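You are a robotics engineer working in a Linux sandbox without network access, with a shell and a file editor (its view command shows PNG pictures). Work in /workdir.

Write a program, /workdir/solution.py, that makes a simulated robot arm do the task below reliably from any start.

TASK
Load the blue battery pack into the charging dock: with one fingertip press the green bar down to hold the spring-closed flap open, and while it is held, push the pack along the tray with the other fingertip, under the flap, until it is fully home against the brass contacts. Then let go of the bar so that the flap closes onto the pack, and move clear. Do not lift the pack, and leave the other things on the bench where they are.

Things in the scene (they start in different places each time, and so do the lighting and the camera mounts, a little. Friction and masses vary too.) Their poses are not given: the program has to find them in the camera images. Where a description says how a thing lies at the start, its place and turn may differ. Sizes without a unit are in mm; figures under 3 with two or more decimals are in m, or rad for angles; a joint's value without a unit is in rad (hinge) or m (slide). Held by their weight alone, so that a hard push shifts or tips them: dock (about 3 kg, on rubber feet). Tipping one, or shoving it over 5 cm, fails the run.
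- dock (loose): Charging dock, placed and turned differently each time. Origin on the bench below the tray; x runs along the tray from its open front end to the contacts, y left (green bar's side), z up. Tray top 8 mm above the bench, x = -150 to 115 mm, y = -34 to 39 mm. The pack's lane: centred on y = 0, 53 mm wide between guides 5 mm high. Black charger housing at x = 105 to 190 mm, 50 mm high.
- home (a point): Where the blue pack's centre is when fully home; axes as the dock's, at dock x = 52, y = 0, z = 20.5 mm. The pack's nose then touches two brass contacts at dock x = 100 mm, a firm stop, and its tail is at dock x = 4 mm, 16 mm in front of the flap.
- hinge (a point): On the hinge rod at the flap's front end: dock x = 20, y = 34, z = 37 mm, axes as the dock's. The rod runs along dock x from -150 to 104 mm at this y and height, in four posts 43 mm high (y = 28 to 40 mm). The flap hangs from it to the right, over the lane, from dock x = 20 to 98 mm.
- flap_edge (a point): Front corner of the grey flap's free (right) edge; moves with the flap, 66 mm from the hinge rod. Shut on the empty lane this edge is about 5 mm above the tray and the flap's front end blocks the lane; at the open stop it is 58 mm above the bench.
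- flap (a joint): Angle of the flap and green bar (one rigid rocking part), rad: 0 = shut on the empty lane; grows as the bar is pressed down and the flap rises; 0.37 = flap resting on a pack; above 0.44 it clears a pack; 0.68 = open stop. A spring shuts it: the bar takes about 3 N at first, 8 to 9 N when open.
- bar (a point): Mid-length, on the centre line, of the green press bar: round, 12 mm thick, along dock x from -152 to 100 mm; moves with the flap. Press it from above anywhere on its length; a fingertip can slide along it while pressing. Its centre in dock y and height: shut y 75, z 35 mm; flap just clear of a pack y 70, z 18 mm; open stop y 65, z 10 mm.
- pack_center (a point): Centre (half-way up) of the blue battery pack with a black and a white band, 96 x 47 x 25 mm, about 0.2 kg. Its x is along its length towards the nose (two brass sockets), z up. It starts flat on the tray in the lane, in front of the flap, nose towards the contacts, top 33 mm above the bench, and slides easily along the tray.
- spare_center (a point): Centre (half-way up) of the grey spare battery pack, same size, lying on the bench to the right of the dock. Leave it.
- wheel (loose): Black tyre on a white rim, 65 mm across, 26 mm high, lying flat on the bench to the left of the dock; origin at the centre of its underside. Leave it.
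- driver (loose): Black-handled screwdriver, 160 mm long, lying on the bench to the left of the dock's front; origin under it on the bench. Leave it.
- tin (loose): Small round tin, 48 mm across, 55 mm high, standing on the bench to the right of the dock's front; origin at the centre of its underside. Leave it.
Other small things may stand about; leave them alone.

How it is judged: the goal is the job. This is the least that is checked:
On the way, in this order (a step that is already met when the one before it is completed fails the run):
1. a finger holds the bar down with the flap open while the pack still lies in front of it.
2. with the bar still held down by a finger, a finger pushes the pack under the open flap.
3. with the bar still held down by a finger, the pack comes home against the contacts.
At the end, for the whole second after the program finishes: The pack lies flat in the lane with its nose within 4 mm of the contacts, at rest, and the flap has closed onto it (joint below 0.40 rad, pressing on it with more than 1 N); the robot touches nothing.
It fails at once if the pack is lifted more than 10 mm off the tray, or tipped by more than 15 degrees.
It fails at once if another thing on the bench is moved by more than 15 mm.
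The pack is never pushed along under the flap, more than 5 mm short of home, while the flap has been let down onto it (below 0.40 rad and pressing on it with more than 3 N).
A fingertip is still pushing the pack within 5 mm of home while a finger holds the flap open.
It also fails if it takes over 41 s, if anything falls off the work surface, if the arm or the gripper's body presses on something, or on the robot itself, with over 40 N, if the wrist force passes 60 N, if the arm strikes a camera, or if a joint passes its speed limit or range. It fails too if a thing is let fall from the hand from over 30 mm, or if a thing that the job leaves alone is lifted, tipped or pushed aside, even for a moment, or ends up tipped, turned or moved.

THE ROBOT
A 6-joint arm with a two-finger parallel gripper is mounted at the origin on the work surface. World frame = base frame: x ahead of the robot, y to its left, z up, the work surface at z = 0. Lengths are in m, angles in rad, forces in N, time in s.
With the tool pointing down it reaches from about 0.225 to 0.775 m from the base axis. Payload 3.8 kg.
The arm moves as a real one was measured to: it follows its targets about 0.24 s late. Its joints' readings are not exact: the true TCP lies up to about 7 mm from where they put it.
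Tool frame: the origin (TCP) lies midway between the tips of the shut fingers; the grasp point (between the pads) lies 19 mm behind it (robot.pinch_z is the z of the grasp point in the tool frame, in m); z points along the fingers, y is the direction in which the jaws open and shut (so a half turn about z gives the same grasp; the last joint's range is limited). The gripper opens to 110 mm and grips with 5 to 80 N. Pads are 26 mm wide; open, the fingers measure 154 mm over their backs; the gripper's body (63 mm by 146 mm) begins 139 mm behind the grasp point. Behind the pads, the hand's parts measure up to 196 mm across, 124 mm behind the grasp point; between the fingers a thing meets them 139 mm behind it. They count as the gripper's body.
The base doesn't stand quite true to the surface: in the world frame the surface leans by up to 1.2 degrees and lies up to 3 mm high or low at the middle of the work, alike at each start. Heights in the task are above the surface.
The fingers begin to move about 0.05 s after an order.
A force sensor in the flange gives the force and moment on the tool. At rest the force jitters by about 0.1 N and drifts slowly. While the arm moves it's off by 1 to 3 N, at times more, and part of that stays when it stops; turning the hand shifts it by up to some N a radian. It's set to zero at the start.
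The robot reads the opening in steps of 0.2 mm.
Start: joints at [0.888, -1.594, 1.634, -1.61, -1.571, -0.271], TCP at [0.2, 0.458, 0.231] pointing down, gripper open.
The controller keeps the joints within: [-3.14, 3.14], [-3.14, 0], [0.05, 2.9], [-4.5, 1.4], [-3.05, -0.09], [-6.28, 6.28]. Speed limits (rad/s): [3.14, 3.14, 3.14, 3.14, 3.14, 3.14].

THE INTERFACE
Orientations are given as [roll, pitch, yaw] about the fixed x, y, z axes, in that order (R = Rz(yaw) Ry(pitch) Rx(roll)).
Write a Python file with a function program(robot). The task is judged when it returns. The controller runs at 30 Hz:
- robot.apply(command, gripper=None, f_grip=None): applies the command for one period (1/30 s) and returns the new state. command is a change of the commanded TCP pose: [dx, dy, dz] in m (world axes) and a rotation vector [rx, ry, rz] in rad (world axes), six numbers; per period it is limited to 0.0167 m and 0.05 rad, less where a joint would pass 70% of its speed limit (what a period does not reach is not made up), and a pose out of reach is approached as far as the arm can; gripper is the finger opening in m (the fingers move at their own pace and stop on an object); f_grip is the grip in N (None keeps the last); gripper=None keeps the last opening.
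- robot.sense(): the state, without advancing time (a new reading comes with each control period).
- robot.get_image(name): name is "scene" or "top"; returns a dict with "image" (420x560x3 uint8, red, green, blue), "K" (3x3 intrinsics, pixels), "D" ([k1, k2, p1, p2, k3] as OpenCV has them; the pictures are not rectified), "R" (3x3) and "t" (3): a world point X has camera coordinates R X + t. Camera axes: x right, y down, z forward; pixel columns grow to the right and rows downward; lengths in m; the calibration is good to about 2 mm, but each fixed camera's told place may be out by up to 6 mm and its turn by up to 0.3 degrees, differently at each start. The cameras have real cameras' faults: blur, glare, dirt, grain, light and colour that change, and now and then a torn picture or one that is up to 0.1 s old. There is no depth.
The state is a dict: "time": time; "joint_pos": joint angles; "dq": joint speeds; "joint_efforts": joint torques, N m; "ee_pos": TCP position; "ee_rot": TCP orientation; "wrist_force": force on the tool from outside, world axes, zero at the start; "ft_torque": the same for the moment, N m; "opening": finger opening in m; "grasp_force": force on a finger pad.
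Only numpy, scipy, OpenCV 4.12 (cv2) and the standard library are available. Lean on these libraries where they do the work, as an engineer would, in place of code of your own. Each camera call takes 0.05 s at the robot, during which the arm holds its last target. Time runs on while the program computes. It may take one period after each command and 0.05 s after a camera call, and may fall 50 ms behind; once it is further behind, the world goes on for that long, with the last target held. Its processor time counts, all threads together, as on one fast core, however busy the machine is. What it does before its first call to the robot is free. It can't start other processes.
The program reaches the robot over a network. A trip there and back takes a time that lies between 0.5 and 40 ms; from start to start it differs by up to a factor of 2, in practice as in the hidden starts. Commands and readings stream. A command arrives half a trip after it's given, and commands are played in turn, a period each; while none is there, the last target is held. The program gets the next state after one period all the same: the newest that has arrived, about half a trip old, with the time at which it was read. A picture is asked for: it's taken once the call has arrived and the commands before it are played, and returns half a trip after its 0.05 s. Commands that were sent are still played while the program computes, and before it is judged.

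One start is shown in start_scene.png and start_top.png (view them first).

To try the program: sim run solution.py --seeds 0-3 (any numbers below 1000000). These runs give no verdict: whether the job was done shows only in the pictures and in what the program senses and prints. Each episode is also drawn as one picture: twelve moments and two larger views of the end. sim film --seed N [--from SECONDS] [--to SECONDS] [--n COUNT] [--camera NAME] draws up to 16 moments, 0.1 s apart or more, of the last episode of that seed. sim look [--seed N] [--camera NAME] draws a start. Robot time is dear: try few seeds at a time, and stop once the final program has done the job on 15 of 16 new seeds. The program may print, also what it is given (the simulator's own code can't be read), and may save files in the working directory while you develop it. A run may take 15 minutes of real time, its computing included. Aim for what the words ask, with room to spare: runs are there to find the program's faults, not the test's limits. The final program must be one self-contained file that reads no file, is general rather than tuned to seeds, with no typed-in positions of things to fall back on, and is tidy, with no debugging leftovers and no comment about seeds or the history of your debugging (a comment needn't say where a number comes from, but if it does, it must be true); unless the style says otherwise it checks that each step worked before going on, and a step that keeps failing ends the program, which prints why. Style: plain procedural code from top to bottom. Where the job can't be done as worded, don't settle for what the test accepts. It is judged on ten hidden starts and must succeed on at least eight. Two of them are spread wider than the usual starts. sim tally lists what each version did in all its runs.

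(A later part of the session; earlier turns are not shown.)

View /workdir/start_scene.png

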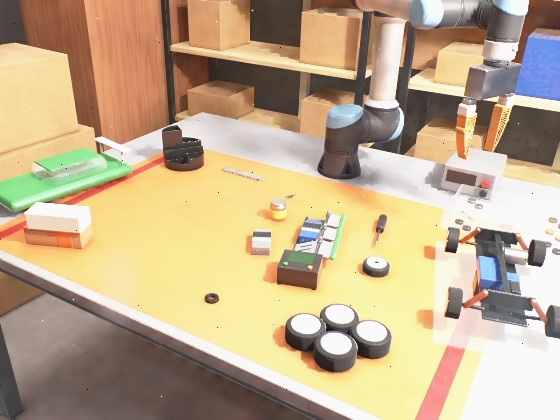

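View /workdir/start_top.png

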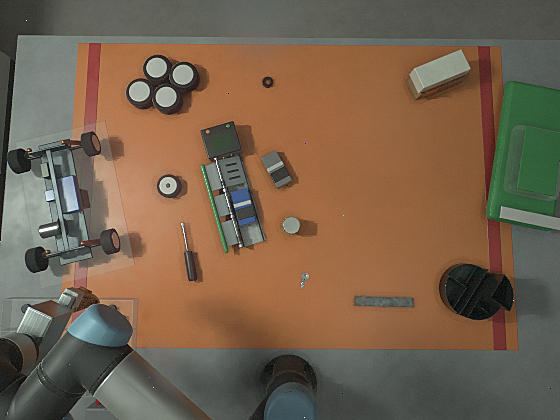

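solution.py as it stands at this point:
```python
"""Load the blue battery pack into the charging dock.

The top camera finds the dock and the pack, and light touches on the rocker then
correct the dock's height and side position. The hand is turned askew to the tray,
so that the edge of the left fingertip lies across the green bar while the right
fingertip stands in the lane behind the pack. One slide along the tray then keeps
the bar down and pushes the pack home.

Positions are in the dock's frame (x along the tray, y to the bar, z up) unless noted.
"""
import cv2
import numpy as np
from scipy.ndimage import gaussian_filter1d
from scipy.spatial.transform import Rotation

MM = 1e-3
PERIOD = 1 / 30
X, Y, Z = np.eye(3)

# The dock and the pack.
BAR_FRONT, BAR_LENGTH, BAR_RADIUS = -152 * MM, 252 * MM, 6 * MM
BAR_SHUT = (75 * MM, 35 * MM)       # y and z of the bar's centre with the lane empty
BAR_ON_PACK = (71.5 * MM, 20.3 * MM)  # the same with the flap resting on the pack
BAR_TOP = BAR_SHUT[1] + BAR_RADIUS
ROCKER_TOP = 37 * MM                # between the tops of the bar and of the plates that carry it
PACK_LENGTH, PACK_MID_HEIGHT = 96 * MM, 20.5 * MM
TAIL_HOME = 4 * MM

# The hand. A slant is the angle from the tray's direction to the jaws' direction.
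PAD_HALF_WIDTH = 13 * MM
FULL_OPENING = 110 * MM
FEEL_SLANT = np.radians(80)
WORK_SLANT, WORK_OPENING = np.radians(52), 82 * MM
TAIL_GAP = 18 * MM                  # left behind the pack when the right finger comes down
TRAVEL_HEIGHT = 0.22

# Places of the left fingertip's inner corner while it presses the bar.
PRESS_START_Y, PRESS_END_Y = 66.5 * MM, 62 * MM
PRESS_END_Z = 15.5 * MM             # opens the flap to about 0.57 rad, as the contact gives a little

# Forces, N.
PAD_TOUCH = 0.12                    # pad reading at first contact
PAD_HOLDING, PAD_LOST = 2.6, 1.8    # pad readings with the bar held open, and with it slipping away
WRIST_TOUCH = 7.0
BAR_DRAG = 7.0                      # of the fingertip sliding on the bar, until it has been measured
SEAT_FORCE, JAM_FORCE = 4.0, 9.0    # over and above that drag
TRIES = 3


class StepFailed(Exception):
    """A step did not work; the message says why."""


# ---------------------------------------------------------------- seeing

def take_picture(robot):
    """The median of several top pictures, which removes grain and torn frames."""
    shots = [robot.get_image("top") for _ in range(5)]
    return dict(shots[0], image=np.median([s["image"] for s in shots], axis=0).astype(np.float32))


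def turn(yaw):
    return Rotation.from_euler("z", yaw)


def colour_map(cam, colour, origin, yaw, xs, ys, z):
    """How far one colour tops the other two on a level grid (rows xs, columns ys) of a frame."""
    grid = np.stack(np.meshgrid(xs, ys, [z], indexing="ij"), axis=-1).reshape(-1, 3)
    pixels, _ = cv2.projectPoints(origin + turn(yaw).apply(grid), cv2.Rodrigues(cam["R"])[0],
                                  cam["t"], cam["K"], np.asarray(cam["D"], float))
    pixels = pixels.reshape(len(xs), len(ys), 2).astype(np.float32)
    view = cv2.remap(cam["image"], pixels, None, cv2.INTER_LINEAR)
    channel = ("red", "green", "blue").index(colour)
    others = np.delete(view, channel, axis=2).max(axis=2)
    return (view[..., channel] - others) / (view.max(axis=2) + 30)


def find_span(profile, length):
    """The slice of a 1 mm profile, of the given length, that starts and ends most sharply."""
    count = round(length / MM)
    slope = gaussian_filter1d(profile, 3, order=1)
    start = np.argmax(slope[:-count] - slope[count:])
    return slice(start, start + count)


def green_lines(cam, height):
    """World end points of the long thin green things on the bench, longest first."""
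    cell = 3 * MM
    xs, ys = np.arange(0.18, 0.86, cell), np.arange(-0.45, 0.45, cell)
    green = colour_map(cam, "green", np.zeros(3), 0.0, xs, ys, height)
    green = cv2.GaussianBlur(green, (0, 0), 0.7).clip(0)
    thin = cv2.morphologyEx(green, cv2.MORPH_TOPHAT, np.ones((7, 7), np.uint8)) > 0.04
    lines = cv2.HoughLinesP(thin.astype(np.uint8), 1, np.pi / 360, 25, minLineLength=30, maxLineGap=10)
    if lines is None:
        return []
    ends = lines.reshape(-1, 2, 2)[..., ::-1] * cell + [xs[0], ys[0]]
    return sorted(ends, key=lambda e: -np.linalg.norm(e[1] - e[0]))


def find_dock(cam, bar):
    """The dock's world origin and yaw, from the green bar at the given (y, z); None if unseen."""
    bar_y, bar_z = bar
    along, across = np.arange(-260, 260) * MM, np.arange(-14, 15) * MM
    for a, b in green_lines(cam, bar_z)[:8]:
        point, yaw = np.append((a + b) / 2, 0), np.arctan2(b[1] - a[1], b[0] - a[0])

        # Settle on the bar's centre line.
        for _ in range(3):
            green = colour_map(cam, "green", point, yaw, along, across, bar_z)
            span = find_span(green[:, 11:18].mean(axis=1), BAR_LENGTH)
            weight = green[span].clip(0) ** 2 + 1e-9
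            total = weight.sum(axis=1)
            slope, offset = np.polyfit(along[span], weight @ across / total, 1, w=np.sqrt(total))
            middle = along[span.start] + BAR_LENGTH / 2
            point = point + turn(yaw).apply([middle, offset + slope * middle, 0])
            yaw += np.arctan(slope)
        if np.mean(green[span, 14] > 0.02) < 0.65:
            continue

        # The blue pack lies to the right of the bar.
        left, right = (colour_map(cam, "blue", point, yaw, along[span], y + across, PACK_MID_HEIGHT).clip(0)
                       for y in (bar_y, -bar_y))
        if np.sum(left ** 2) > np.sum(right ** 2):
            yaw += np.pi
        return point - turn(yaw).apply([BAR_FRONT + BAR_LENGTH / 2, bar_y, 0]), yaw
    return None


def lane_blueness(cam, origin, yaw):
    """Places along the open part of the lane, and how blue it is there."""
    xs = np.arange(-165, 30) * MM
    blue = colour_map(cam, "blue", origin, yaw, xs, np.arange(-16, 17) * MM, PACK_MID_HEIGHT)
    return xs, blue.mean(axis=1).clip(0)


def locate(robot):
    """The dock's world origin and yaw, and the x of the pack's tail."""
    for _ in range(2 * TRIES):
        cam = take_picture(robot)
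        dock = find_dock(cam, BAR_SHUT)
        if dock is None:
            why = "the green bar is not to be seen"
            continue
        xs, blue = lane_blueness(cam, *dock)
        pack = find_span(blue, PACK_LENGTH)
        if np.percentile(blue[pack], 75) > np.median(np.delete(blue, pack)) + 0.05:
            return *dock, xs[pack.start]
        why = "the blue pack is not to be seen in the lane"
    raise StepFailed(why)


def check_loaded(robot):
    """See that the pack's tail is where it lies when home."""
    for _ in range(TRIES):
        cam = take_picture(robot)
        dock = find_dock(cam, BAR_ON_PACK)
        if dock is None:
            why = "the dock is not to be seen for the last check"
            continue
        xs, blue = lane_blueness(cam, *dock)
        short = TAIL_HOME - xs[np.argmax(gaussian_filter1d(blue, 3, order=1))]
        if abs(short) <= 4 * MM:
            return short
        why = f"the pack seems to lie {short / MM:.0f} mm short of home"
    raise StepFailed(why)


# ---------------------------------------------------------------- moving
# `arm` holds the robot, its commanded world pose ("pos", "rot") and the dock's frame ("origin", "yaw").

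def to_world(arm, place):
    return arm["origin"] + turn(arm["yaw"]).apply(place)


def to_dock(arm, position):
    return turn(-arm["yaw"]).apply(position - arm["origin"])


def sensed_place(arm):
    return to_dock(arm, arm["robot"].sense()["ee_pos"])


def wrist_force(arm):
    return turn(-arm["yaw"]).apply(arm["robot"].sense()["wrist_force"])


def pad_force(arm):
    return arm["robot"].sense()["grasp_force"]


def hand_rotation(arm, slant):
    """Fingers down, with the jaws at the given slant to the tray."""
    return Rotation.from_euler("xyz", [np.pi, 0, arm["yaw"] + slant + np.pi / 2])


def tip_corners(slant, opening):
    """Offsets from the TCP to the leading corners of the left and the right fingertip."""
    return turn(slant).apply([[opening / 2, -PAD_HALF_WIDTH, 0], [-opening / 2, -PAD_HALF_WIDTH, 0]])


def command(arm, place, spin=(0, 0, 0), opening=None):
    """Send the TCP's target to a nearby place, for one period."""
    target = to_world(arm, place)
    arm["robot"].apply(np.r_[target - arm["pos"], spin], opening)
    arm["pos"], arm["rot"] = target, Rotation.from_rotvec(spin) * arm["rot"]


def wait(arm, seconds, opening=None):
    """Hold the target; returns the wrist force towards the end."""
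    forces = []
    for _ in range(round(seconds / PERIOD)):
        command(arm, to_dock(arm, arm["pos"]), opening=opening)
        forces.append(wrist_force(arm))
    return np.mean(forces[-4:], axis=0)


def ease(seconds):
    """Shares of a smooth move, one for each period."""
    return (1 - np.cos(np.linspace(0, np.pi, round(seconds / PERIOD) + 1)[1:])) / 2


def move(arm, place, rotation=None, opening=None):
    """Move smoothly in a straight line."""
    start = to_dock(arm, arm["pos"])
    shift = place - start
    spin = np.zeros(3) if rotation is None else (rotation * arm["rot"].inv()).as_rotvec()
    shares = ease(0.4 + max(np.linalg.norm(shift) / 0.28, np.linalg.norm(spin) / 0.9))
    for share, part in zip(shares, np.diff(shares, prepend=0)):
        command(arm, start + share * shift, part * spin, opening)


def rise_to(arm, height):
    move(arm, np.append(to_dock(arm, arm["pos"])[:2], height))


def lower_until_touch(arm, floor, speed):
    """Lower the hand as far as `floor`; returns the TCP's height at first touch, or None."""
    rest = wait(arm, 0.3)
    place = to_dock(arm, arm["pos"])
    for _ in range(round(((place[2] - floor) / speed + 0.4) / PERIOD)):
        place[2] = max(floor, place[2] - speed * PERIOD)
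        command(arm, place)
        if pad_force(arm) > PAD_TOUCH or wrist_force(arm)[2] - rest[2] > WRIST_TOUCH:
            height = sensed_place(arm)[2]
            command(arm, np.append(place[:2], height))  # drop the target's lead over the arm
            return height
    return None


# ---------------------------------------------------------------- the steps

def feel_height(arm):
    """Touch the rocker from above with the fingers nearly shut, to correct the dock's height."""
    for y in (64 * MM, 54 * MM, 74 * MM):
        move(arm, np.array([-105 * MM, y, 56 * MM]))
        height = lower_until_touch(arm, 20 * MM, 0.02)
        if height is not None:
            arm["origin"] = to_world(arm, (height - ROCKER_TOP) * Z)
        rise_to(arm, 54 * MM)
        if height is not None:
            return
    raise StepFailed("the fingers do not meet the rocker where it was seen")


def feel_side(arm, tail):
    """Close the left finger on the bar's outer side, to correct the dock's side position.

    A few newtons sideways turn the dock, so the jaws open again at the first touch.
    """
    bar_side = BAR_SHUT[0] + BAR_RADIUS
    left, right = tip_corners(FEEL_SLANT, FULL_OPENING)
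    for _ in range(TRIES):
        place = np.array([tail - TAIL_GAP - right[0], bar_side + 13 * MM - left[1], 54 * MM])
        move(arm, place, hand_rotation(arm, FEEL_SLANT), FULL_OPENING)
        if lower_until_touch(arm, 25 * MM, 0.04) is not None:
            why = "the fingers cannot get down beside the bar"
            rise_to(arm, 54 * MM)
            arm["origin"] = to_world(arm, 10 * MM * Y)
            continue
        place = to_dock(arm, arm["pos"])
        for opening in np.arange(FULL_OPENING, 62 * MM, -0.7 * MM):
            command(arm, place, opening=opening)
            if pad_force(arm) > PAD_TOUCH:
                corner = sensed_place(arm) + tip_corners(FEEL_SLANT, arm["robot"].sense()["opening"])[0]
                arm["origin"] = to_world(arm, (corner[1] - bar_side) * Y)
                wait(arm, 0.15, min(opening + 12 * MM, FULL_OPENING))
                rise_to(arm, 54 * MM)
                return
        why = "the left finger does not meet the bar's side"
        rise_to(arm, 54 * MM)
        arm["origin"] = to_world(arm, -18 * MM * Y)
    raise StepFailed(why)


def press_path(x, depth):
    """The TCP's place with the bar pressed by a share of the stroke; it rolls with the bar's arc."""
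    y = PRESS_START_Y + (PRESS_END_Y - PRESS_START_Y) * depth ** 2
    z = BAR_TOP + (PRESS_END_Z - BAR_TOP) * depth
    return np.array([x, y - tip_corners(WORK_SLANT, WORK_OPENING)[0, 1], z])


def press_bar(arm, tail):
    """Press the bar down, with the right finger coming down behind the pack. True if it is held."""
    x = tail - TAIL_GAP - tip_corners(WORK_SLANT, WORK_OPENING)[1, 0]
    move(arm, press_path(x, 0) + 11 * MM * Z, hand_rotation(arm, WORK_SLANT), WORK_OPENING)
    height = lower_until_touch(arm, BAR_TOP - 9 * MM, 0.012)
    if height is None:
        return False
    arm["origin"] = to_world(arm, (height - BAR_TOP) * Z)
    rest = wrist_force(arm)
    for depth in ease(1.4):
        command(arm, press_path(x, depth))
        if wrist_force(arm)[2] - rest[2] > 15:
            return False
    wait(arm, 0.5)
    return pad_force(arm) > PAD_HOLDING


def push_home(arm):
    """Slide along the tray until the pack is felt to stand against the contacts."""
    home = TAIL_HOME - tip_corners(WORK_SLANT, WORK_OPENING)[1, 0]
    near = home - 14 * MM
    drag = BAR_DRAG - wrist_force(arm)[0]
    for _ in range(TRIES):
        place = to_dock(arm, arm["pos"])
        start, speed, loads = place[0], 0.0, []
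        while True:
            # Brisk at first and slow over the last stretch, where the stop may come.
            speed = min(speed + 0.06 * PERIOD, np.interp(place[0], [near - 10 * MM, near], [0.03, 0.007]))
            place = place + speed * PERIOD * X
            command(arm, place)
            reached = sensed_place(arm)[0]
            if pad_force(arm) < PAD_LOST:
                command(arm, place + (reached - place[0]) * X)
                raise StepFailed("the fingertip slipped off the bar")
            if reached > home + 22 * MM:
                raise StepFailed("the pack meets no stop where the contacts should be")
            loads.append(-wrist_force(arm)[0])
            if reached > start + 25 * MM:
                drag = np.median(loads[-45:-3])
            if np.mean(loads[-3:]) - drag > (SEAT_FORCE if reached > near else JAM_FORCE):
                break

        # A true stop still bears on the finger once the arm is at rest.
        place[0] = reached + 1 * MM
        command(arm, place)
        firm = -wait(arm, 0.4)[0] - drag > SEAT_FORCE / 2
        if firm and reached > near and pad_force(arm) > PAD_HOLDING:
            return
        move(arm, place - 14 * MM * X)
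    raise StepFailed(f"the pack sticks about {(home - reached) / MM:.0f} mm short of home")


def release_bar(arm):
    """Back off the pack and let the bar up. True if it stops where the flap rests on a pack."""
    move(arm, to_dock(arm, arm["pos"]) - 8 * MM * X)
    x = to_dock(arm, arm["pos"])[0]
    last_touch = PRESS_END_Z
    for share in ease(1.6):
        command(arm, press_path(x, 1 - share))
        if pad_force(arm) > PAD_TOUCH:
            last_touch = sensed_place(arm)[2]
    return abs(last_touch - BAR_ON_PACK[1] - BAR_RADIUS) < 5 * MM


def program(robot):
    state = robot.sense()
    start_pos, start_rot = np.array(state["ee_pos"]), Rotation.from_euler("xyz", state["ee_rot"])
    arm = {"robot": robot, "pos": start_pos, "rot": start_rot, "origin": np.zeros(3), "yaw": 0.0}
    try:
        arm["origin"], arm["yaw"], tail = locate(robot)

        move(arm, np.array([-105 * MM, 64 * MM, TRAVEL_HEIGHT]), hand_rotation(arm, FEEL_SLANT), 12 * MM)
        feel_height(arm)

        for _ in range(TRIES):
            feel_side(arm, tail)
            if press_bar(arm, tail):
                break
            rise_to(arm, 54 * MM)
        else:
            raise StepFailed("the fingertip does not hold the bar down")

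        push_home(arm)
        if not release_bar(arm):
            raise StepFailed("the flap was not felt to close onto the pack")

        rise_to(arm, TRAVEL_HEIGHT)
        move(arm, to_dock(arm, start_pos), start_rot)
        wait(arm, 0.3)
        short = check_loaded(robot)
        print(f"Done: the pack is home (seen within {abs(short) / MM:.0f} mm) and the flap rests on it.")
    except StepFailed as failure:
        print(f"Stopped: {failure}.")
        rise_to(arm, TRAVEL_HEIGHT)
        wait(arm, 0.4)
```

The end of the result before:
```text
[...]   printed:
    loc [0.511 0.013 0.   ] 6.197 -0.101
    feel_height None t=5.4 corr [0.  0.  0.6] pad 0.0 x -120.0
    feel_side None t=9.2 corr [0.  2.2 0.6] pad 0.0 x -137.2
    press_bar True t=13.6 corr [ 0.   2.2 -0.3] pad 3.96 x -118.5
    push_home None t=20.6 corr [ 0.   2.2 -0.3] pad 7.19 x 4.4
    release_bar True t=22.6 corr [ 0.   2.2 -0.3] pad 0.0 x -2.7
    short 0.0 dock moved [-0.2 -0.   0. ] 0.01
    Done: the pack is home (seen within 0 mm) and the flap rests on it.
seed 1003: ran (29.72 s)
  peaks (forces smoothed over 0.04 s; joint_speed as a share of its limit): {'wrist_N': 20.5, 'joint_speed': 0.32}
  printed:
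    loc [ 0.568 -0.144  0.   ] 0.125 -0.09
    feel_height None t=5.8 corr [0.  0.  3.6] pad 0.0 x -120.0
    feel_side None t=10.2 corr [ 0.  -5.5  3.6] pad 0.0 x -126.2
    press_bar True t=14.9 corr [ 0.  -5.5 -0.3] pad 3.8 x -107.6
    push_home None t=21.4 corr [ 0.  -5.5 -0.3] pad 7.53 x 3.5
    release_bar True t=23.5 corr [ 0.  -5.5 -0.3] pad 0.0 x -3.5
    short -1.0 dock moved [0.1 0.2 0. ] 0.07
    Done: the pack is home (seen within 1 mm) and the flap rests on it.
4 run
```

```bash
cd /workdir; python3 - <<'E'
s=open('solution.py').read()
s=s.replace('''BAR_SHUT = (75 * MM, 35 * MM)       # y and z of the bar's centre with the lane empty
BAR_ON_PACK = (71.5 * MM, 20.3 * MM)  # the same with the flap resting on the pack''','''BAR_SHUT = 75 * MM, 35 * MM         # y and z of the bar's centre with the flap shut
BAR_ON_PACK = 71.5 * MM, 20.3 * MM  # the same with the flap resting on the pack''')
s=s.replace("TRAVEL_HEIGHT = 0.22\n","TRAVEL_HEIGHT = 0.22\nHOVER_HEIGHT = 54 * MM              # clear of the bar and the hinge posts\nFEEL_X, FEEL_Y = -105 * MM, 64 * MM  # over the rocker, between two hinge posts\n")
s=s.replace("rise_to(arm, 54 * MM)","rise_to(arm, HOVER_HEIGHT)").replace("left[1], 54 * MM]","left[1], HOVER_HEIGHT]")
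s=s.replace('''    for y in (64 * MM, 54 * MM, 74 * MM):
        move(arm, np.array([-105 * MM, y, 56 * MM]))''','''    for aside in (0, -10 * MM, 10 * MM):
        move(arm, np.array([FEEL_X, FEEL_Y + aside, HOVER_HEIGHT + 2 * MM]))''')
s=s.replace('''        rise_to(arm, HOVER_HEIGHT)
        if height is not None:
            return
''','''            rise_to(arm, HOVER_HEIGHT)
            return
        rise_to(arm, HOVER_HEIGHT)
''')
s=s.replace("np.array([-105 * MM, 64 * MM, TRAVEL_HEIGHT])","np.array([FEEL_X, FEEL_Y, TRAVEL_HEIGHT])")
s=s.replace('''    """See that the pack's tail is where it lies when home."""''','''    """See that the pack's tail is where it lies when home; returns how far short it seems."""''')
s=s.replace("X, Y, Z = np.eye(3)\n","X, Y, Z = np.eye(3)\nTRIES = 3\n").replace("drag\nTRIES = 3\n","drag\n")
s=s.replace("(seen within {abs(short) / MM:.0f} mm)","(seen {abs(short) / MM:.0f} mm off)")
open('solution.py','w').write(s)
E
cat solution.py; sim run solution.py --seeds 2000-2007
```

```text
"""Load the blue battery pack into the charging dock.

The top camera finds the dock and the pack, and light touches on the rocker then
correct the dock's height and side position. The hand is turned askew to the tray,
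so that the edge of the left fingertip lies across the green bar while the right
fingertip stands in the lane behind the pack. One slide along the tray then keeps
the bar down and pushes the pack home.

Positions are in the dock's frame (x along the tray, y to the bar, z up) unless noted.
"""
import cv2
import numpy as np
from scipy.ndimage import gaussian_filter1d
from scipy.spatial.transform import Rotation

MM = 1e-3
PERIOD = 1 / 30
X, Y, Z = np.eye(3)
TRIES = 3

# The dock and the pack.
BAR_FRONT, BAR_LENGTH, BAR_RADIUS = -152 * MM, 252 * MM, 6 * MM
BAR_SHUT = 75 * MM, 35 * MM         # y and z of the bar's centre with the flap shut
BAR_ON_PACK = 71.5 * MM, 20.3 * MM  # the same with the flap resting on the pack
BAR_TOP = BAR_SHUT[1] + BAR_RADIUS
ROCKER_TOP = 37 * MM                # between the tops of the bar and of the plates that carry it
PACK_LENGTH, PACK_MID_HEIGHT = 96 * MM, 20.5 * MM
TAIL_HOME = 4 * MM

# The hand. A slant is the angle from the tray's direction to the jaws' direction.
PAD_HALF_WIDTH = 13 * MM
FULL_OPENING = 110 * MM
FEEL_SLANT = np.radians(80)
WORK_SLANT, WORK_OPENING = np.radians(52), 82 * MM
TAIL_GAP = 18 * MM                  # left behind the pack when the right finger comes down
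TRAVEL_HEIGHT = 0.22
HOVER_HEIGHT = 54 * MM              # clear of the bar and the hinge posts
FEEL_X, FEEL_Y = -105 * MM, 64 * MM  # over the rocker, between two hinge posts

# Places of the left fingertip's inner corner while it presses the bar.
PRESS_START_Y, PRESS_END_Y = 66.5 * MM, 62 * MM
PRESS_END_Z = 15.5 * MM             # opens the flap to about 0.57 rad, as the contact gives a little

# Forces, N.
PAD_TOUCH = 0.12                    # pad reading at first contact
PAD_HOLDING, PAD_LOST = 2.6, 1.8    # pad readings with the bar held open, and with it slipping away
WRIST_TOUCH = 7.0
BAR_DRAG = 7.0                      # of the fingertip sliding on the bar, until it has been measured
SEAT_FORCE, JAM_FORCE = 4.0, 9.0    # over and above that drag


class StepFailed(Exception):
    """A step did not work; the message says why."""


# ---------------------------------------------------------------- seeing

def take_picture(robot):
    """The median of several top pictures, which removes grain and torn frames."""
    shots = [robot.get_image("top") for _ in range(5)]
    return dict(shots[0], image=np.median([s["image"] for s in shots], axis=0).astype(np.float32))


def turn(yaw):
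    return Rotation.from_euler("z", yaw)


def colour_map(cam, colour, origin, yaw, xs, ys, z):
    """How far one colour tops the other two on a level grid (rows xs, columns ys) of a frame."""
    grid = np.stack(np.meshgrid(xs, ys, [z], indexing="ij"), axis=-1).reshape(-1, 3)
    pixels, _ = cv2.projectPoints(origin + turn(yaw).apply(grid), cv2.Rodrigues(cam["R"])[0],
                                  cam["t"], cam["K"], np.asarray(cam["D"], float))
    pixels = pixels.reshape(len(xs), len(ys), 2).astype(np.float32)
    view = cv2.remap(cam["image"], pixels, None, cv2.INTER_LINEAR)
    channel = ("red", "green", "blue").index(colour)
    others = np.delete(view, channel, axis=2).max(axis=2)
    return (view[..., channel] - others) / (view.max(axis=2) + 30)


def find_span(profile, length):
    """The slice of a 1 mm profile, of the given length, that starts and ends most sharply."""
    count = round(length / MM)
    slope = gaussian_filter1d(profile, 3, order=1)
    start = np.argmax(slope[:-count] - slope[count:])
    return slice(start, start + count)


def green_lines(cam, height):
    """World end points of the long thin green things on the bench, longest first."""
    cell = 3 * MM
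    xs, ys = np.arange(0.18, 0.86, cell), np.arange(-0.45, 0.45, cell)
    green = colour_map(cam, "green", np.zeros(3), 0.0, xs, ys, height)
    green = cv2.GaussianBlur(green, (0, 0), 0.7).clip(0)
    thin = cv2.morphologyEx(green, cv2.MORPH_TOPHAT, np.ones((7, 7), np.uint8)) > 0.04
    lines = cv2.HoughLinesP(thin.astype(np.uint8), 1, np.pi / 360, 25, minLineLength=30, maxLineGap=10)
    if lines is None:
        return []
    ends = lines.reshape(-1, 2, 2)[..., ::-1] * cell + [xs[0], ys[0]]
    return sorted(ends, key=lambda e: -np.linalg.norm(e[1] - e[0]))


def find_dock(cam, bar):
    """The dock's world origin and yaw, from the green bar at the given (y, z); None if unseen."""
    bar_y, bar_z = bar
    along, across = np.arange(-260, 260) * MM, np.arange(-14, 15) * MM
    for a, b in green_lines(cam, bar_z)[:8]:
        point, yaw = np.append((a + b) / 2, 0), np.arctan2(b[1] - a[1], b[0] - a[0])

        # Settle on the bar's centre line.
        for _ in range(3):
            green = colour_map(cam, "green", point, yaw, along, across, bar_z)
            span = find_span(green[:, 11:18].mean(axis=1), BAR_LENGTH)
            weight = green[span].clip(0) ** 2 + 1e-9
            total = weight.sum(axis=1)
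            slope, offset = np.polyfit(along[span], weight @ across / total, 1, w=np.sqrt(total))
            middle = along[span.start] + BAR_LENGTH / 2
            point = point + turn(yaw).apply([middle, offset + slope * middle, 0])
            yaw += np.arctan(slope)
        if np.mean(green[span, 14] > 0.02) < 0.65:
            continue

        # The blue pack lies to the right of the bar.
        left, right = (colour_map(cam, "blue", point, yaw, along[span], y + across, PACK_MID_HEIGHT).clip(0)
                       for y in (bar_y, -bar_y))
        if np.sum(left ** 2) > np.sum(right ** 2):
            yaw += np.pi
        return point - turn(yaw).apply([BAR_FRONT + BAR_LENGTH / 2, bar_y, 0]), yaw
    return None


def lane_blueness(cam, origin, yaw):
    """Places along the open part of the lane, and how blue it is there."""
    xs = np.arange(-165, 30) * MM
    blue = colour_map(cam, "blue", origin, yaw, xs, np.arange(-16, 17) * MM, PACK_MID_HEIGHT)
    return xs, blue.mean(axis=1).clip(0)


def locate(robot):
    """The dock's world origin and yaw, and the x of the pack's tail."""
    for _ in range(2 * TRIES):
        cam = take_picture(robot)
        dock = find_dock(cam, BAR_SHUT)
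        if dock is None:
            why = "the green bar is not to be seen"
            continue
        xs, blue = lane_blueness(cam, *dock)
        pack = find_span(blue, PACK_LENGTH)
        if np.percentile(blue[pack], 75) > np.median(np.delete(blue, pack)) + 0.05:
            return *dock, xs[pack.start]
        why = "the blue pack is not to be seen in the lane"
    raise StepFailed(why)


def check_loaded(robot):
    """See that the pack's tail is where it lies when home; returns how far short it seems."""
    for _ in range(TRIES):
        cam = take_picture(robot)
        dock = find_dock(cam, BAR_ON_PACK)
        if dock is None:
            why = "the dock is not to be seen for the last check"
            continue
        xs, blue = lane_blueness(cam, *dock)
        short = TAIL_HOME - xs[np.argmax(gaussian_filter1d(blue, 3, order=1))]
        if abs(short) <= 4 * MM:
            return short
        why = f"the pack seems to lie {short / MM:.0f} mm short of home"
    raise StepFailed(why)


# ---------------------------------------------------------------- moving
# `arm` holds the robot, its commanded world pose ("pos", "rot") and the dock's frame ("origin", "yaw").

def to_world(arm, place):
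    return arm["origin"] + turn(arm["yaw"]).apply(place)


def to_dock(arm, position):
    return turn(-arm["yaw"]).apply(position - arm["origin"])


def sensed_place(arm):
    return to_dock(arm, arm["robot"].sense()["ee_pos"])


def wrist_force(arm):
    return turn(-arm["yaw"]).apply(arm["robot"].sense()["wrist_force"])


def pad_force(arm):
    return arm["robot"].sense()["grasp_force"]


def hand_rotation(arm, slant):
    """Fingers down, with the jaws at the given slant to the tray."""
    return Rotation.from_euler("xyz", [np.pi, 0, arm["yaw"] + slant + np.pi / 2])


def tip_corners(slant, opening):
    """Offsets from the TCP to the leading corners of the left and the right fingertip."""
    return turn(slant).apply([[opening / 2, -PAD_HALF_WIDTH, 0], [-opening / 2, -PAD_HALF_WIDTH, 0]])


def command(arm, place, spin=(0, 0, 0), opening=None):
    """Send the TCP's target to a nearby place, for one period."""
    target = to_world(arm, place)
    arm["robot"].apply(np.r_[target - arm["pos"], spin], opening)
    arm["pos"], arm["rot"] = target, Rotation.from_rotvec(spin) * arm["rot"]


def wait(arm, seconds, opening=None):
    """Hold the target; returns the wrist force towards the end."""
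    forces = []
    for _ in range(round(seconds / PERIOD)):
        command(arm, to_dock(arm, arm["pos"]), opening=opening)
        forces.append(wrist_force(arm))
    return np.mean(forces[-4:], axis=0)


def ease(seconds):
    """Shares of a smooth move, one for each period."""
    return (1 - np.cos(np.linspace(0, np.pi, round(seconds / PERIOD) + 1)[1:])) / 2


def move(arm, place, rotation=None, opening=None):
    """Move smoothly in a straight line."""
    start = to_dock(arm, arm["pos"])
    shift = place - start
    spin = np.zeros(3) if rotation is None else (rotation * arm["rot"].inv()).as_rotvec()
    shares = ease(0.4 + max(np.linalg.norm(shift) / 0.28, np.linalg.norm(spin) / 0.9))
    for share, part in zip(shares, np.diff(shares, prepend=0)):
        command(arm, start + share * shift, part * spin, opening)


def rise_to(arm, height):
    move(arm, np.append(to_dock(arm, arm["pos"])[:2], height))


def lower_until_touch(arm, floor, speed):
    """Lower the hand as far as `floor`; returns the TCP's height at first touch, or None."""
    rest = wait(arm, 0.3)
    place = to_dock(arm, arm["pos"])
    for _ in range(round(((place[2] - floor) / speed + 0.4) / PERIOD)):
        place[2] = max(floor, place[2] - speed * PERIOD)
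        command(arm, place)
        if pad_force(arm) > PAD_TOUCH or wrist_force(arm)[2] - rest[2] > WRIST_TOUCH:
            height = sensed_place(arm)[2]
            command(arm, np.append(place[:2], height))  # drop the target's lead over the arm
            return height
    return None


# ---------------------------------------------------------------- the steps

def feel_height(arm):
    """Touch the rocker from above with the fingers nearly shut, to correct the dock's height."""
    for aside in (0, -10 * MM, 10 * MM):
        move(arm, np.array([FEEL_X, FEEL_Y + aside, HOVER_HEIGHT + 2 * MM]))
        height = lower_until_touch(arm, 20 * MM, 0.02)
        if height is not None:
            arm["origin"] = to_world(arm, (height - ROCKER_TOP) * Z)
            rise_to(arm, HOVER_HEIGHT)
            return
        rise_to(arm, HOVER_HEIGHT)
    raise StepFailed("the fingers do not meet the rocker where it was seen")


def feel_side(arm, tail):
    """Close the left finger on the bar's outer side, to correct the dock's side position.

    A few newtons sideways turn the dock, so the jaws open again at the first touch.
    """
    bar_side = BAR_SHUT[0] + BAR_RADIUS
    left, right = tip_corners(FEEL_SLANT, FULL_OPENING)
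    for _ in range(TRIES):
        place = np.array([tail - TAIL_GAP - right[0], bar_side + 13 * MM - left[1], HOVER_HEIGHT])
        move(arm, place, hand_rotation(arm, FEEL_SLANT), FULL_OPENING)
        if lower_until_touch(arm, 25 * MM, 0.04) is not None:
            why = "the fingers cannot get down beside the bar"
            rise_to(arm, HOVER_HEIGHT)
            arm["origin"] = to_world(arm, 10 * MM * Y)
            continue
        place = to_dock(arm, arm["pos"])
        for opening in np.arange(FULL_OPENING, 62 * MM, -0.7 * MM):
            command(arm, place, opening=opening)
            if pad_force(arm) > PAD_TOUCH:
                corner = sensed_place(arm) + tip_corners(FEEL_SLANT, arm["robot"].sense()["opening"])[0]
                arm["origin"] = to_world(arm, (corner[1] - bar_side) * Y)
                wait(arm, 0.15, min(opening + 12 * MM, FULL_OPENING))
                rise_to(arm, HOVER_HEIGHT)
                return
        why = "the left finger does not meet the bar's side"
        rise_to(arm, HOVER_HEIGHT)
        arm["origin"] = to_world(arm, -18 * MM * Y)
    raise StepFailed(why)


def press_path(x, depth):
    """The TCP's place with the bar pressed by a share of the stroke; it rolls with the bar's arc."""
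    y = PRESS_START_Y + (PRESS_END_Y - PRESS_START_Y) * depth ** 2
    z = BAR_TOP + (PRESS_END_Z - BAR_TOP) * depth
    return np.array([x, y - tip_corners(WORK_SLANT, WORK_OPENING)[0, 1], z])


def press_bar(arm, tail):
    """Press the bar down, with the right finger coming down behind the pack. True if it is held."""
    x = tail - TAIL_GAP - tip_corners(WORK_SLANT, WORK_OPENING)[1, 0]
    move(arm, press_path(x, 0) + 11 * MM * Z, hand_rotation(arm, WORK_SLANT), WORK_OPENING)
    height = lower_until_touch(arm, BAR_TOP - 9 * MM, 0.012)
    if height is None:
        return False
    arm["origin"] = to_world(arm, (height - BAR_TOP) * Z)
    rest = wrist_force(arm)
    for depth in ease(1.4):
        command(arm, press_path(x, depth))
        if wrist_force(arm)[2] - rest[2] > 15:
            return False
    wait(arm, 0.5)
    return pad_force(arm) > PAD_HOLDING


def push_home(arm):
    """Slide along the tray until the pack is felt to stand against the contacts."""
    home = TAIL_HOME - tip_corners(WORK_SLANT, WORK_OPENING)[1, 0]
    near = home - 14 * MM
    drag = BAR_DRAG - wrist_force(arm)[0]
    for _ in range(TRIES):
        place = to_dock(arm, arm["pos"])
        start, speed, loads = place[0], 0.0, []
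        while True:
            # Brisk at first and slow over the last stretch, where the stop may come.
            speed = min(speed + 0.06 * PERIOD, np.interp(place[0], [near - 10 * MM, near], [0.03, 0.007]))
            place = place + speed * PERIOD * X
            command(arm, place)
            reached = sensed_place(arm)[0]
            if pad_force(arm) < PAD_LOST:
                command(arm, place + (reached - place[0]) * X)
                raise StepFailed("the fingertip slipped off the bar")
            if reached > home + 22 * MM:
                raise StepFailed("the pack meets no stop where the contacts should be")
            loads.append(-wrist_force(arm)[0])
            if reached > start + 25 * MM:
                drag = np.median(loads[-45:-3])
            if np.mean(loads[-3:]) - drag > (SEAT_FORCE if reached > near else JAM_FORCE):
                break

        # A true stop still bears on the finger once the arm is at rest.
        place[0] = reached + 1 * MM
        command(arm, place)
        firm = -wait(arm, 0.4)[0] - drag > SEAT_FORCE / 2
        if firm and reached > near and pad_force(arm) > PAD_HOLDING:
            return
        move(arm, place - 14 * MM * X)
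    raise StepFailed(f"the pack sticks about {(home - reached) / MM:.0f} mm short of home")


def release_bar(arm):
    """Back off the pack and let the bar up. True if it stops where the flap rests on a pack."""
    move(arm, to_dock(arm, arm["pos"]) - 8 * MM * X)
    x = to_dock(arm, arm["pos"])[0]
    last_touch = PRESS_END_Z
    for share in ease(1.6):
        command(arm, press_path(x, 1 - share))
        if pad_force(arm) > PAD_TOUCH:
            last_touch = sensed_place(arm)[2]
    return abs(last_touch - BAR_ON_PACK[1] - BAR_RADIUS) < 5 * MM


def program(robot):
    state = robot.sense()
    start_pos, start_rot = np.array(state["ee_pos"]), Rotation.from_euler("xyz", state["ee_rot"])
    arm = {"robot": robot, "pos": start_pos, "rot": start_rot, "origin": np.zeros(3), "yaw": 0.0}
    try:
        arm["origin"], arm["yaw"], tail = locate(robot)

        move(arm, np.array([FEEL_X, FEEL_Y, TRAVEL_HEIGHT]), hand_rotation(arm, FEEL_SLANT), 12 * MM)
        feel_height(arm)

        for _ in range(TRIES):
            feel_side(arm, tail)
            if press_bar(arm, tail):
                break
            rise_to(arm, HOVER_HEIGHT)
        else:
            raise StepFailed("the fingertip does not hold the bar down")

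        push_home(arm)
        if not release_bar(arm):
            raise StepFailed("the flap was not felt to close onto the pack")

        rise_to(arm, TRAVEL_HEIGHT)
        move(arm, to_dock(arm, start_pos), start_rot)
        wait(arm, 0.3)
        short = check_loaded(robot)
        print(f"Done: the pack is home (seen {abs(short) / MM:.0f} mm off) and the flap rests on it.")
    except StepFailed as failure:
        print(f"Stopped: {failure}.")
        rise_to(arm, TRAVEL_HEIGHT)
        wait(arm, 0.4)
seed 2000: ran (28.9 s, 0.07 s of it while the program computed)
  peaks (forces smoothed over 0.04 s; joint_speed as a share of its limit): {'wrist_N': 19.84, 'joint_speed': 0.26}
  printed:
    Done: the pack is home (seen 0 mm off) and the flap rests on it.
seed 2001: ran (30.21 s, 0.05 s of it while the program computed)
  peaks (forces smoothed over 0.04 s; joint_speed as a share of its limit): {'wrist_N': 19.21, 'joint_speed': 0.3}
  printed:
    Done: the pack is home (seen 0 mm off) and the flap rests on it.
seed 2002: ran (30.14 s)
  peaks (forces smoothed over 0.04 s; joint_speed as a share of its limit): {'wrist_N': 18.44, 'joint_speed': 0.22}
  printed:
    Done: the pack is home (seen 0 mm off) and the flap rests on it.
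seed 2003: ran (28.8 s, 0.06 s of it while the program computed)
  peaks (forces smoothed over 0.04 s; joint_speed as a share of its limit): {'wrist_N': 21.13, 'joint_speed': 0.26}
  printed:
    Done: the pack is home (seen 0 mm off) and the flap rests on it.
seed 2004: ran (30.26 s, 0.06 s of it while the program computed)
  peaks (forces smoothed over 0.04 s; joint_speed as a share of its limit): {'wrist_N': 18.56, 'joint_speed': 0.3}
  printed:
    Done: the pack is home (seen 0 mm off) and the flap rests on it.
seed 2005: ran (29.38 s, 0.06 s of it while the program computed)
  peaks (forces smoothed over 0.04 s; joint_speed as a share of its limit): {'wrist_N': 19.09, 'joint_speed': 0.24}
  printed:
    Done: the pack is home (seen 1 mm off) and the flap rests on it.
seed 2006: ran (28.55 s)
  peaks (forces smoothed over 0.04 s; joint_speed as a share of its limit): {'wrist_N': 20.22, 'joint_speed': 0.23}
  printed:
    Done: the pack is home (seen 0 mm off) and the flap rests on it.
seed 2007: ran (29.67 s)
  peaks (forces smoothed over 0.04 s; joint_speed as a share of its limit): {'wrist_N': 19.35, 'joint_speed': 0.31}
  printed:
    Done: the pack is home (seen 0 mm off) and the flap rests on it.
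seed 2000 drawn, picture: /workdir/pics/film_24_2000.png
seed 2001 drawn, picture: /workdir/pics/film_24_2001.png
seed 2002 drawn, picture: /workdir/pics/film_24_2002.png
seed 2003 drawn, picture: /workdir/pics/film_24_2003.png
seed 2004 drawn, picture: /workdir/pics/film_24_2004.png
seed 2005 drawn, picture: /workdir/pics/film_24_2005.png
seed 2006 drawn, picture: /workdir/pics/film_24_2006.png
seed 2007 drawn, picture: /workdir/pics/film_24_2007.png
8 run
```

```bash
cd /workdir; sim run solution.py --seeds 2008-2015 | grep -v -e drawn -e printed; python3 -c "
import cv2,glob
fs=sorted(glob.glob('pics/film_*_20[01]?.png'),key=lambda f:f[-8:])
ims=[cv2.imread(f) for f in fs]
a=[cv2.resize(i[760:1030,150:440],None,fx=1.45,fy=1.45,interpolation=cv2.INTER_CUBIC) for i in ims]
cv2.imwrite('z.png',cv2.vconcat([cv2.hconcat(a[r*4:r*4+4]) for r in range(4)]))
# first vs last scene frame
b=[cv2.resize(cv2.hconcat([i[70:190,60:240],i[520:640,960:1140]]),None,fx=1.25,fy=1.25,interpolation=cv2.INTER_CUBIC) for i in ims]
cv2.imwrite('z1.png',cv2.vconcat([cv2.hconcat(b[r*4:r*4+4]) for r in range(4)]))"; sim film --seed 2012 --from 11 --to 25 --n 12 --camera scene; sim tally
```

View /workdir/z.png

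View /workdir/z1.png

```text
seed 2008: ran (30.18 s)
  peaks (forces smoothed over 0.04 s; joint_speed as a share of its limit): {'wrist_N': 21.58, 'joint_speed': 0.23}
    Done: the pack is home (seen 0 mm off) and the flap rests on it.
seed 2009: ran (31.09 s, 0.06 s of it while the program computed)
  peaks (forces smoothed over 0.04 s; joint_speed as a share of its limit): {'wrist_N': 20.0, 'joint_speed': 0.23}
    Done: the pack is home (seen 0 mm off) and the flap rests on it.
seed 2010: ran (30.59 s, 0.06 s of it while the program computed)
  peaks (forces smoothed over 0.04 s; joint_speed as a share of its limit): {'wrist_N': 18.47, 'joint_speed': 0.23}
    Done: the pack is home (seen 2 mm off) and the flap rests on it.
seed 2011: ran (29.4 s, 0.07 s of it while the program computed)
  peaks (forces smoothed over 0.04 s; joint_speed as a share of its limit): {'wrist_N': 19.56, 'joint_speed': 0.3}
    Done: the pack is home (seen 0 mm off) and the flap rests on it.
seed 2012: ran (29.35 s)
  peaks (forces smoothed over 0.04 s; joint_speed as a share of its limit): {'wrist_N': 20.38, 'joint_speed': 0.3}
    Done: the pack is home (seen 0 mm off) and the flap rests on it.
seed 2013: ran (29.57 s, 0.06 s of it while the program computed)
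  peaks (forces smoothed over 0.04 s; joint_speed as a share of its limit): {'wrist_N': 18.36, 'joint_speed': 0.25}
    Done: the pack is home (seen 0 mm off) and the flap rests on it.
seed 2014: ran (28.94 s)
  peaks (forces smoothed over 0.04 s; joint_speed as a share of its limit): {'wrist_N': 20.81, 'joint_speed': 0.25}
    Done: the pack is home (seen 2 mm off) and the flap rests on it.
seed 2015: ran (29.62 s)
  peaks (forces smoothed over 0.04 s; joint_speed as a share of its limit): {'wrist_N': 19.3, 'joint_speed': 0.34}
    Done: the pack is home (seen 0 mm off) and the flap rests on it.
8 run
picture: /workdir/pics/part_1_2012.png
version 1, grab.py: 2 runs, on seeds 0-1; peak wrist force 0 N, highest fall 0 mm, largest shift of a thing to be left alone 0 mm
version 2, fing.py: 1 runs, on seeds 2; peak wrist force 1 N, highest fall 0 mm, largest shift of a thing to be left alone 0 mm
version 3, ex.py: 1 runs, on seeds 3; peak wrist force 23 N, highest fall 0 mm, largest shift of a thing to be left alone 0 mm
version 4, ex2.py: 1 runs, on seeds 3; peak wrist force 15 N, highest fall 0 mm, largest shift of a thing to be left alone 0 mm
version 5, ex3.py: 2 runs, on seeds 3-4; peak wrist force 14 N, highest fall 0 mm, largest shift of a thing to be left alone 0 mm
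version 6, ex4.py: 1 runs, on seeds 5; peak wrist force 13 N, highest fall 0 mm, largest shift of a thing to be left alone 0 mm
version 7, dev.py: 2 runs, on seeds 6-7; peak wrist force 19 N, highest fall 0 mm, largest shift of a thing to be left alone 0 mm
version 8, inj0.py: 1 runs, on seeds 8; peak wrist force 19 N, highest fall 0 mm, largest shift of a thing to be left alone 0 mm
version 9, inj1.py: 1 runs, on seeds 9; peak wrist force 20 N, highest fall 0 mm, largest shift of a thing to be left alone 0 mm
version 10, dev.py: 4 runs, on seeds 1000-1003; peak wrist force 20 N, highest fall 0 mm, largest shift of a thing to be left alone 0 mm
version 11, solution.py as it stands: 16 runs, on seeds 2000-2015; peak wrist force 22 N, highest fall 0 mm, largest shift of a thing to be left alone 0 mm
```

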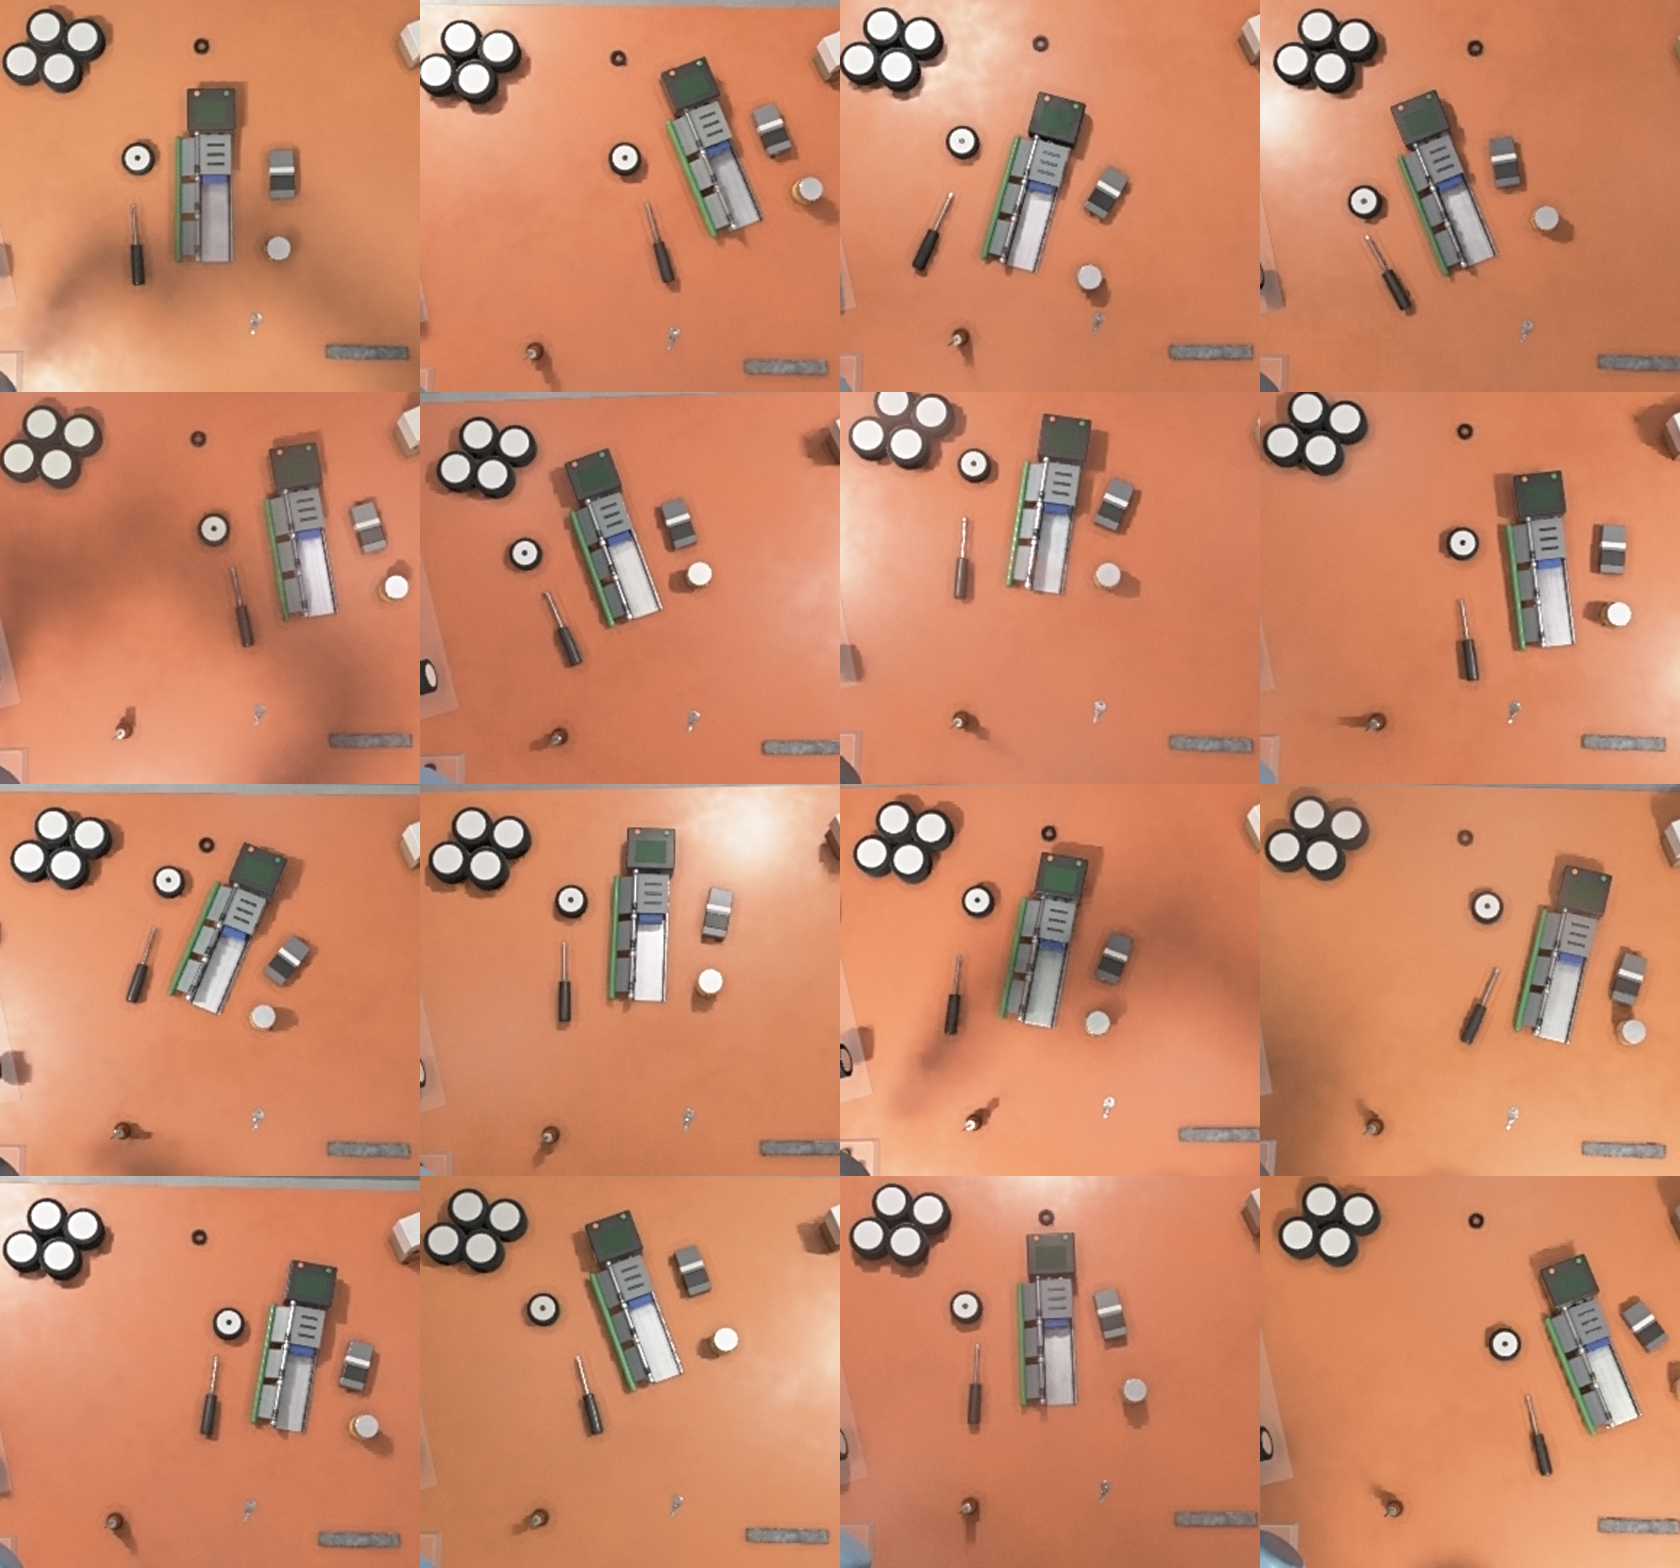

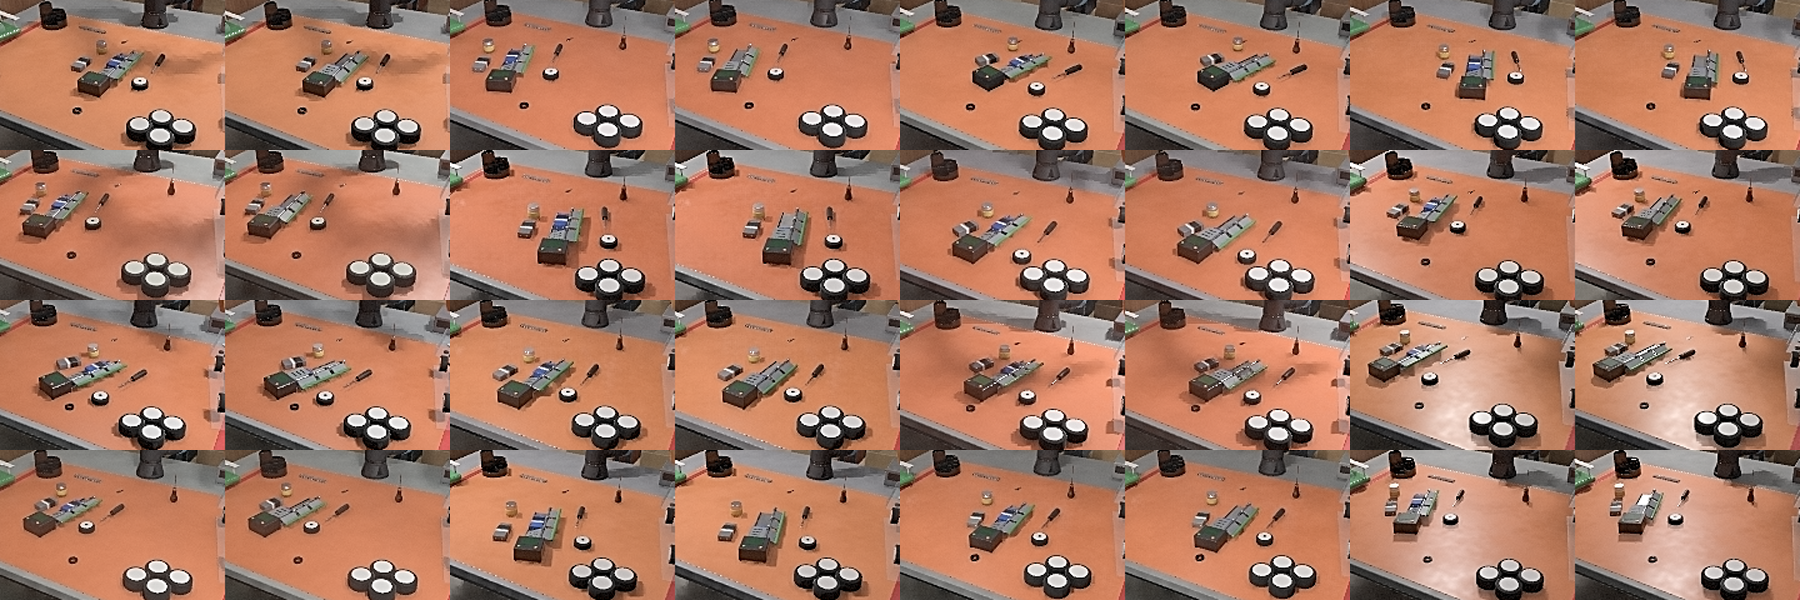

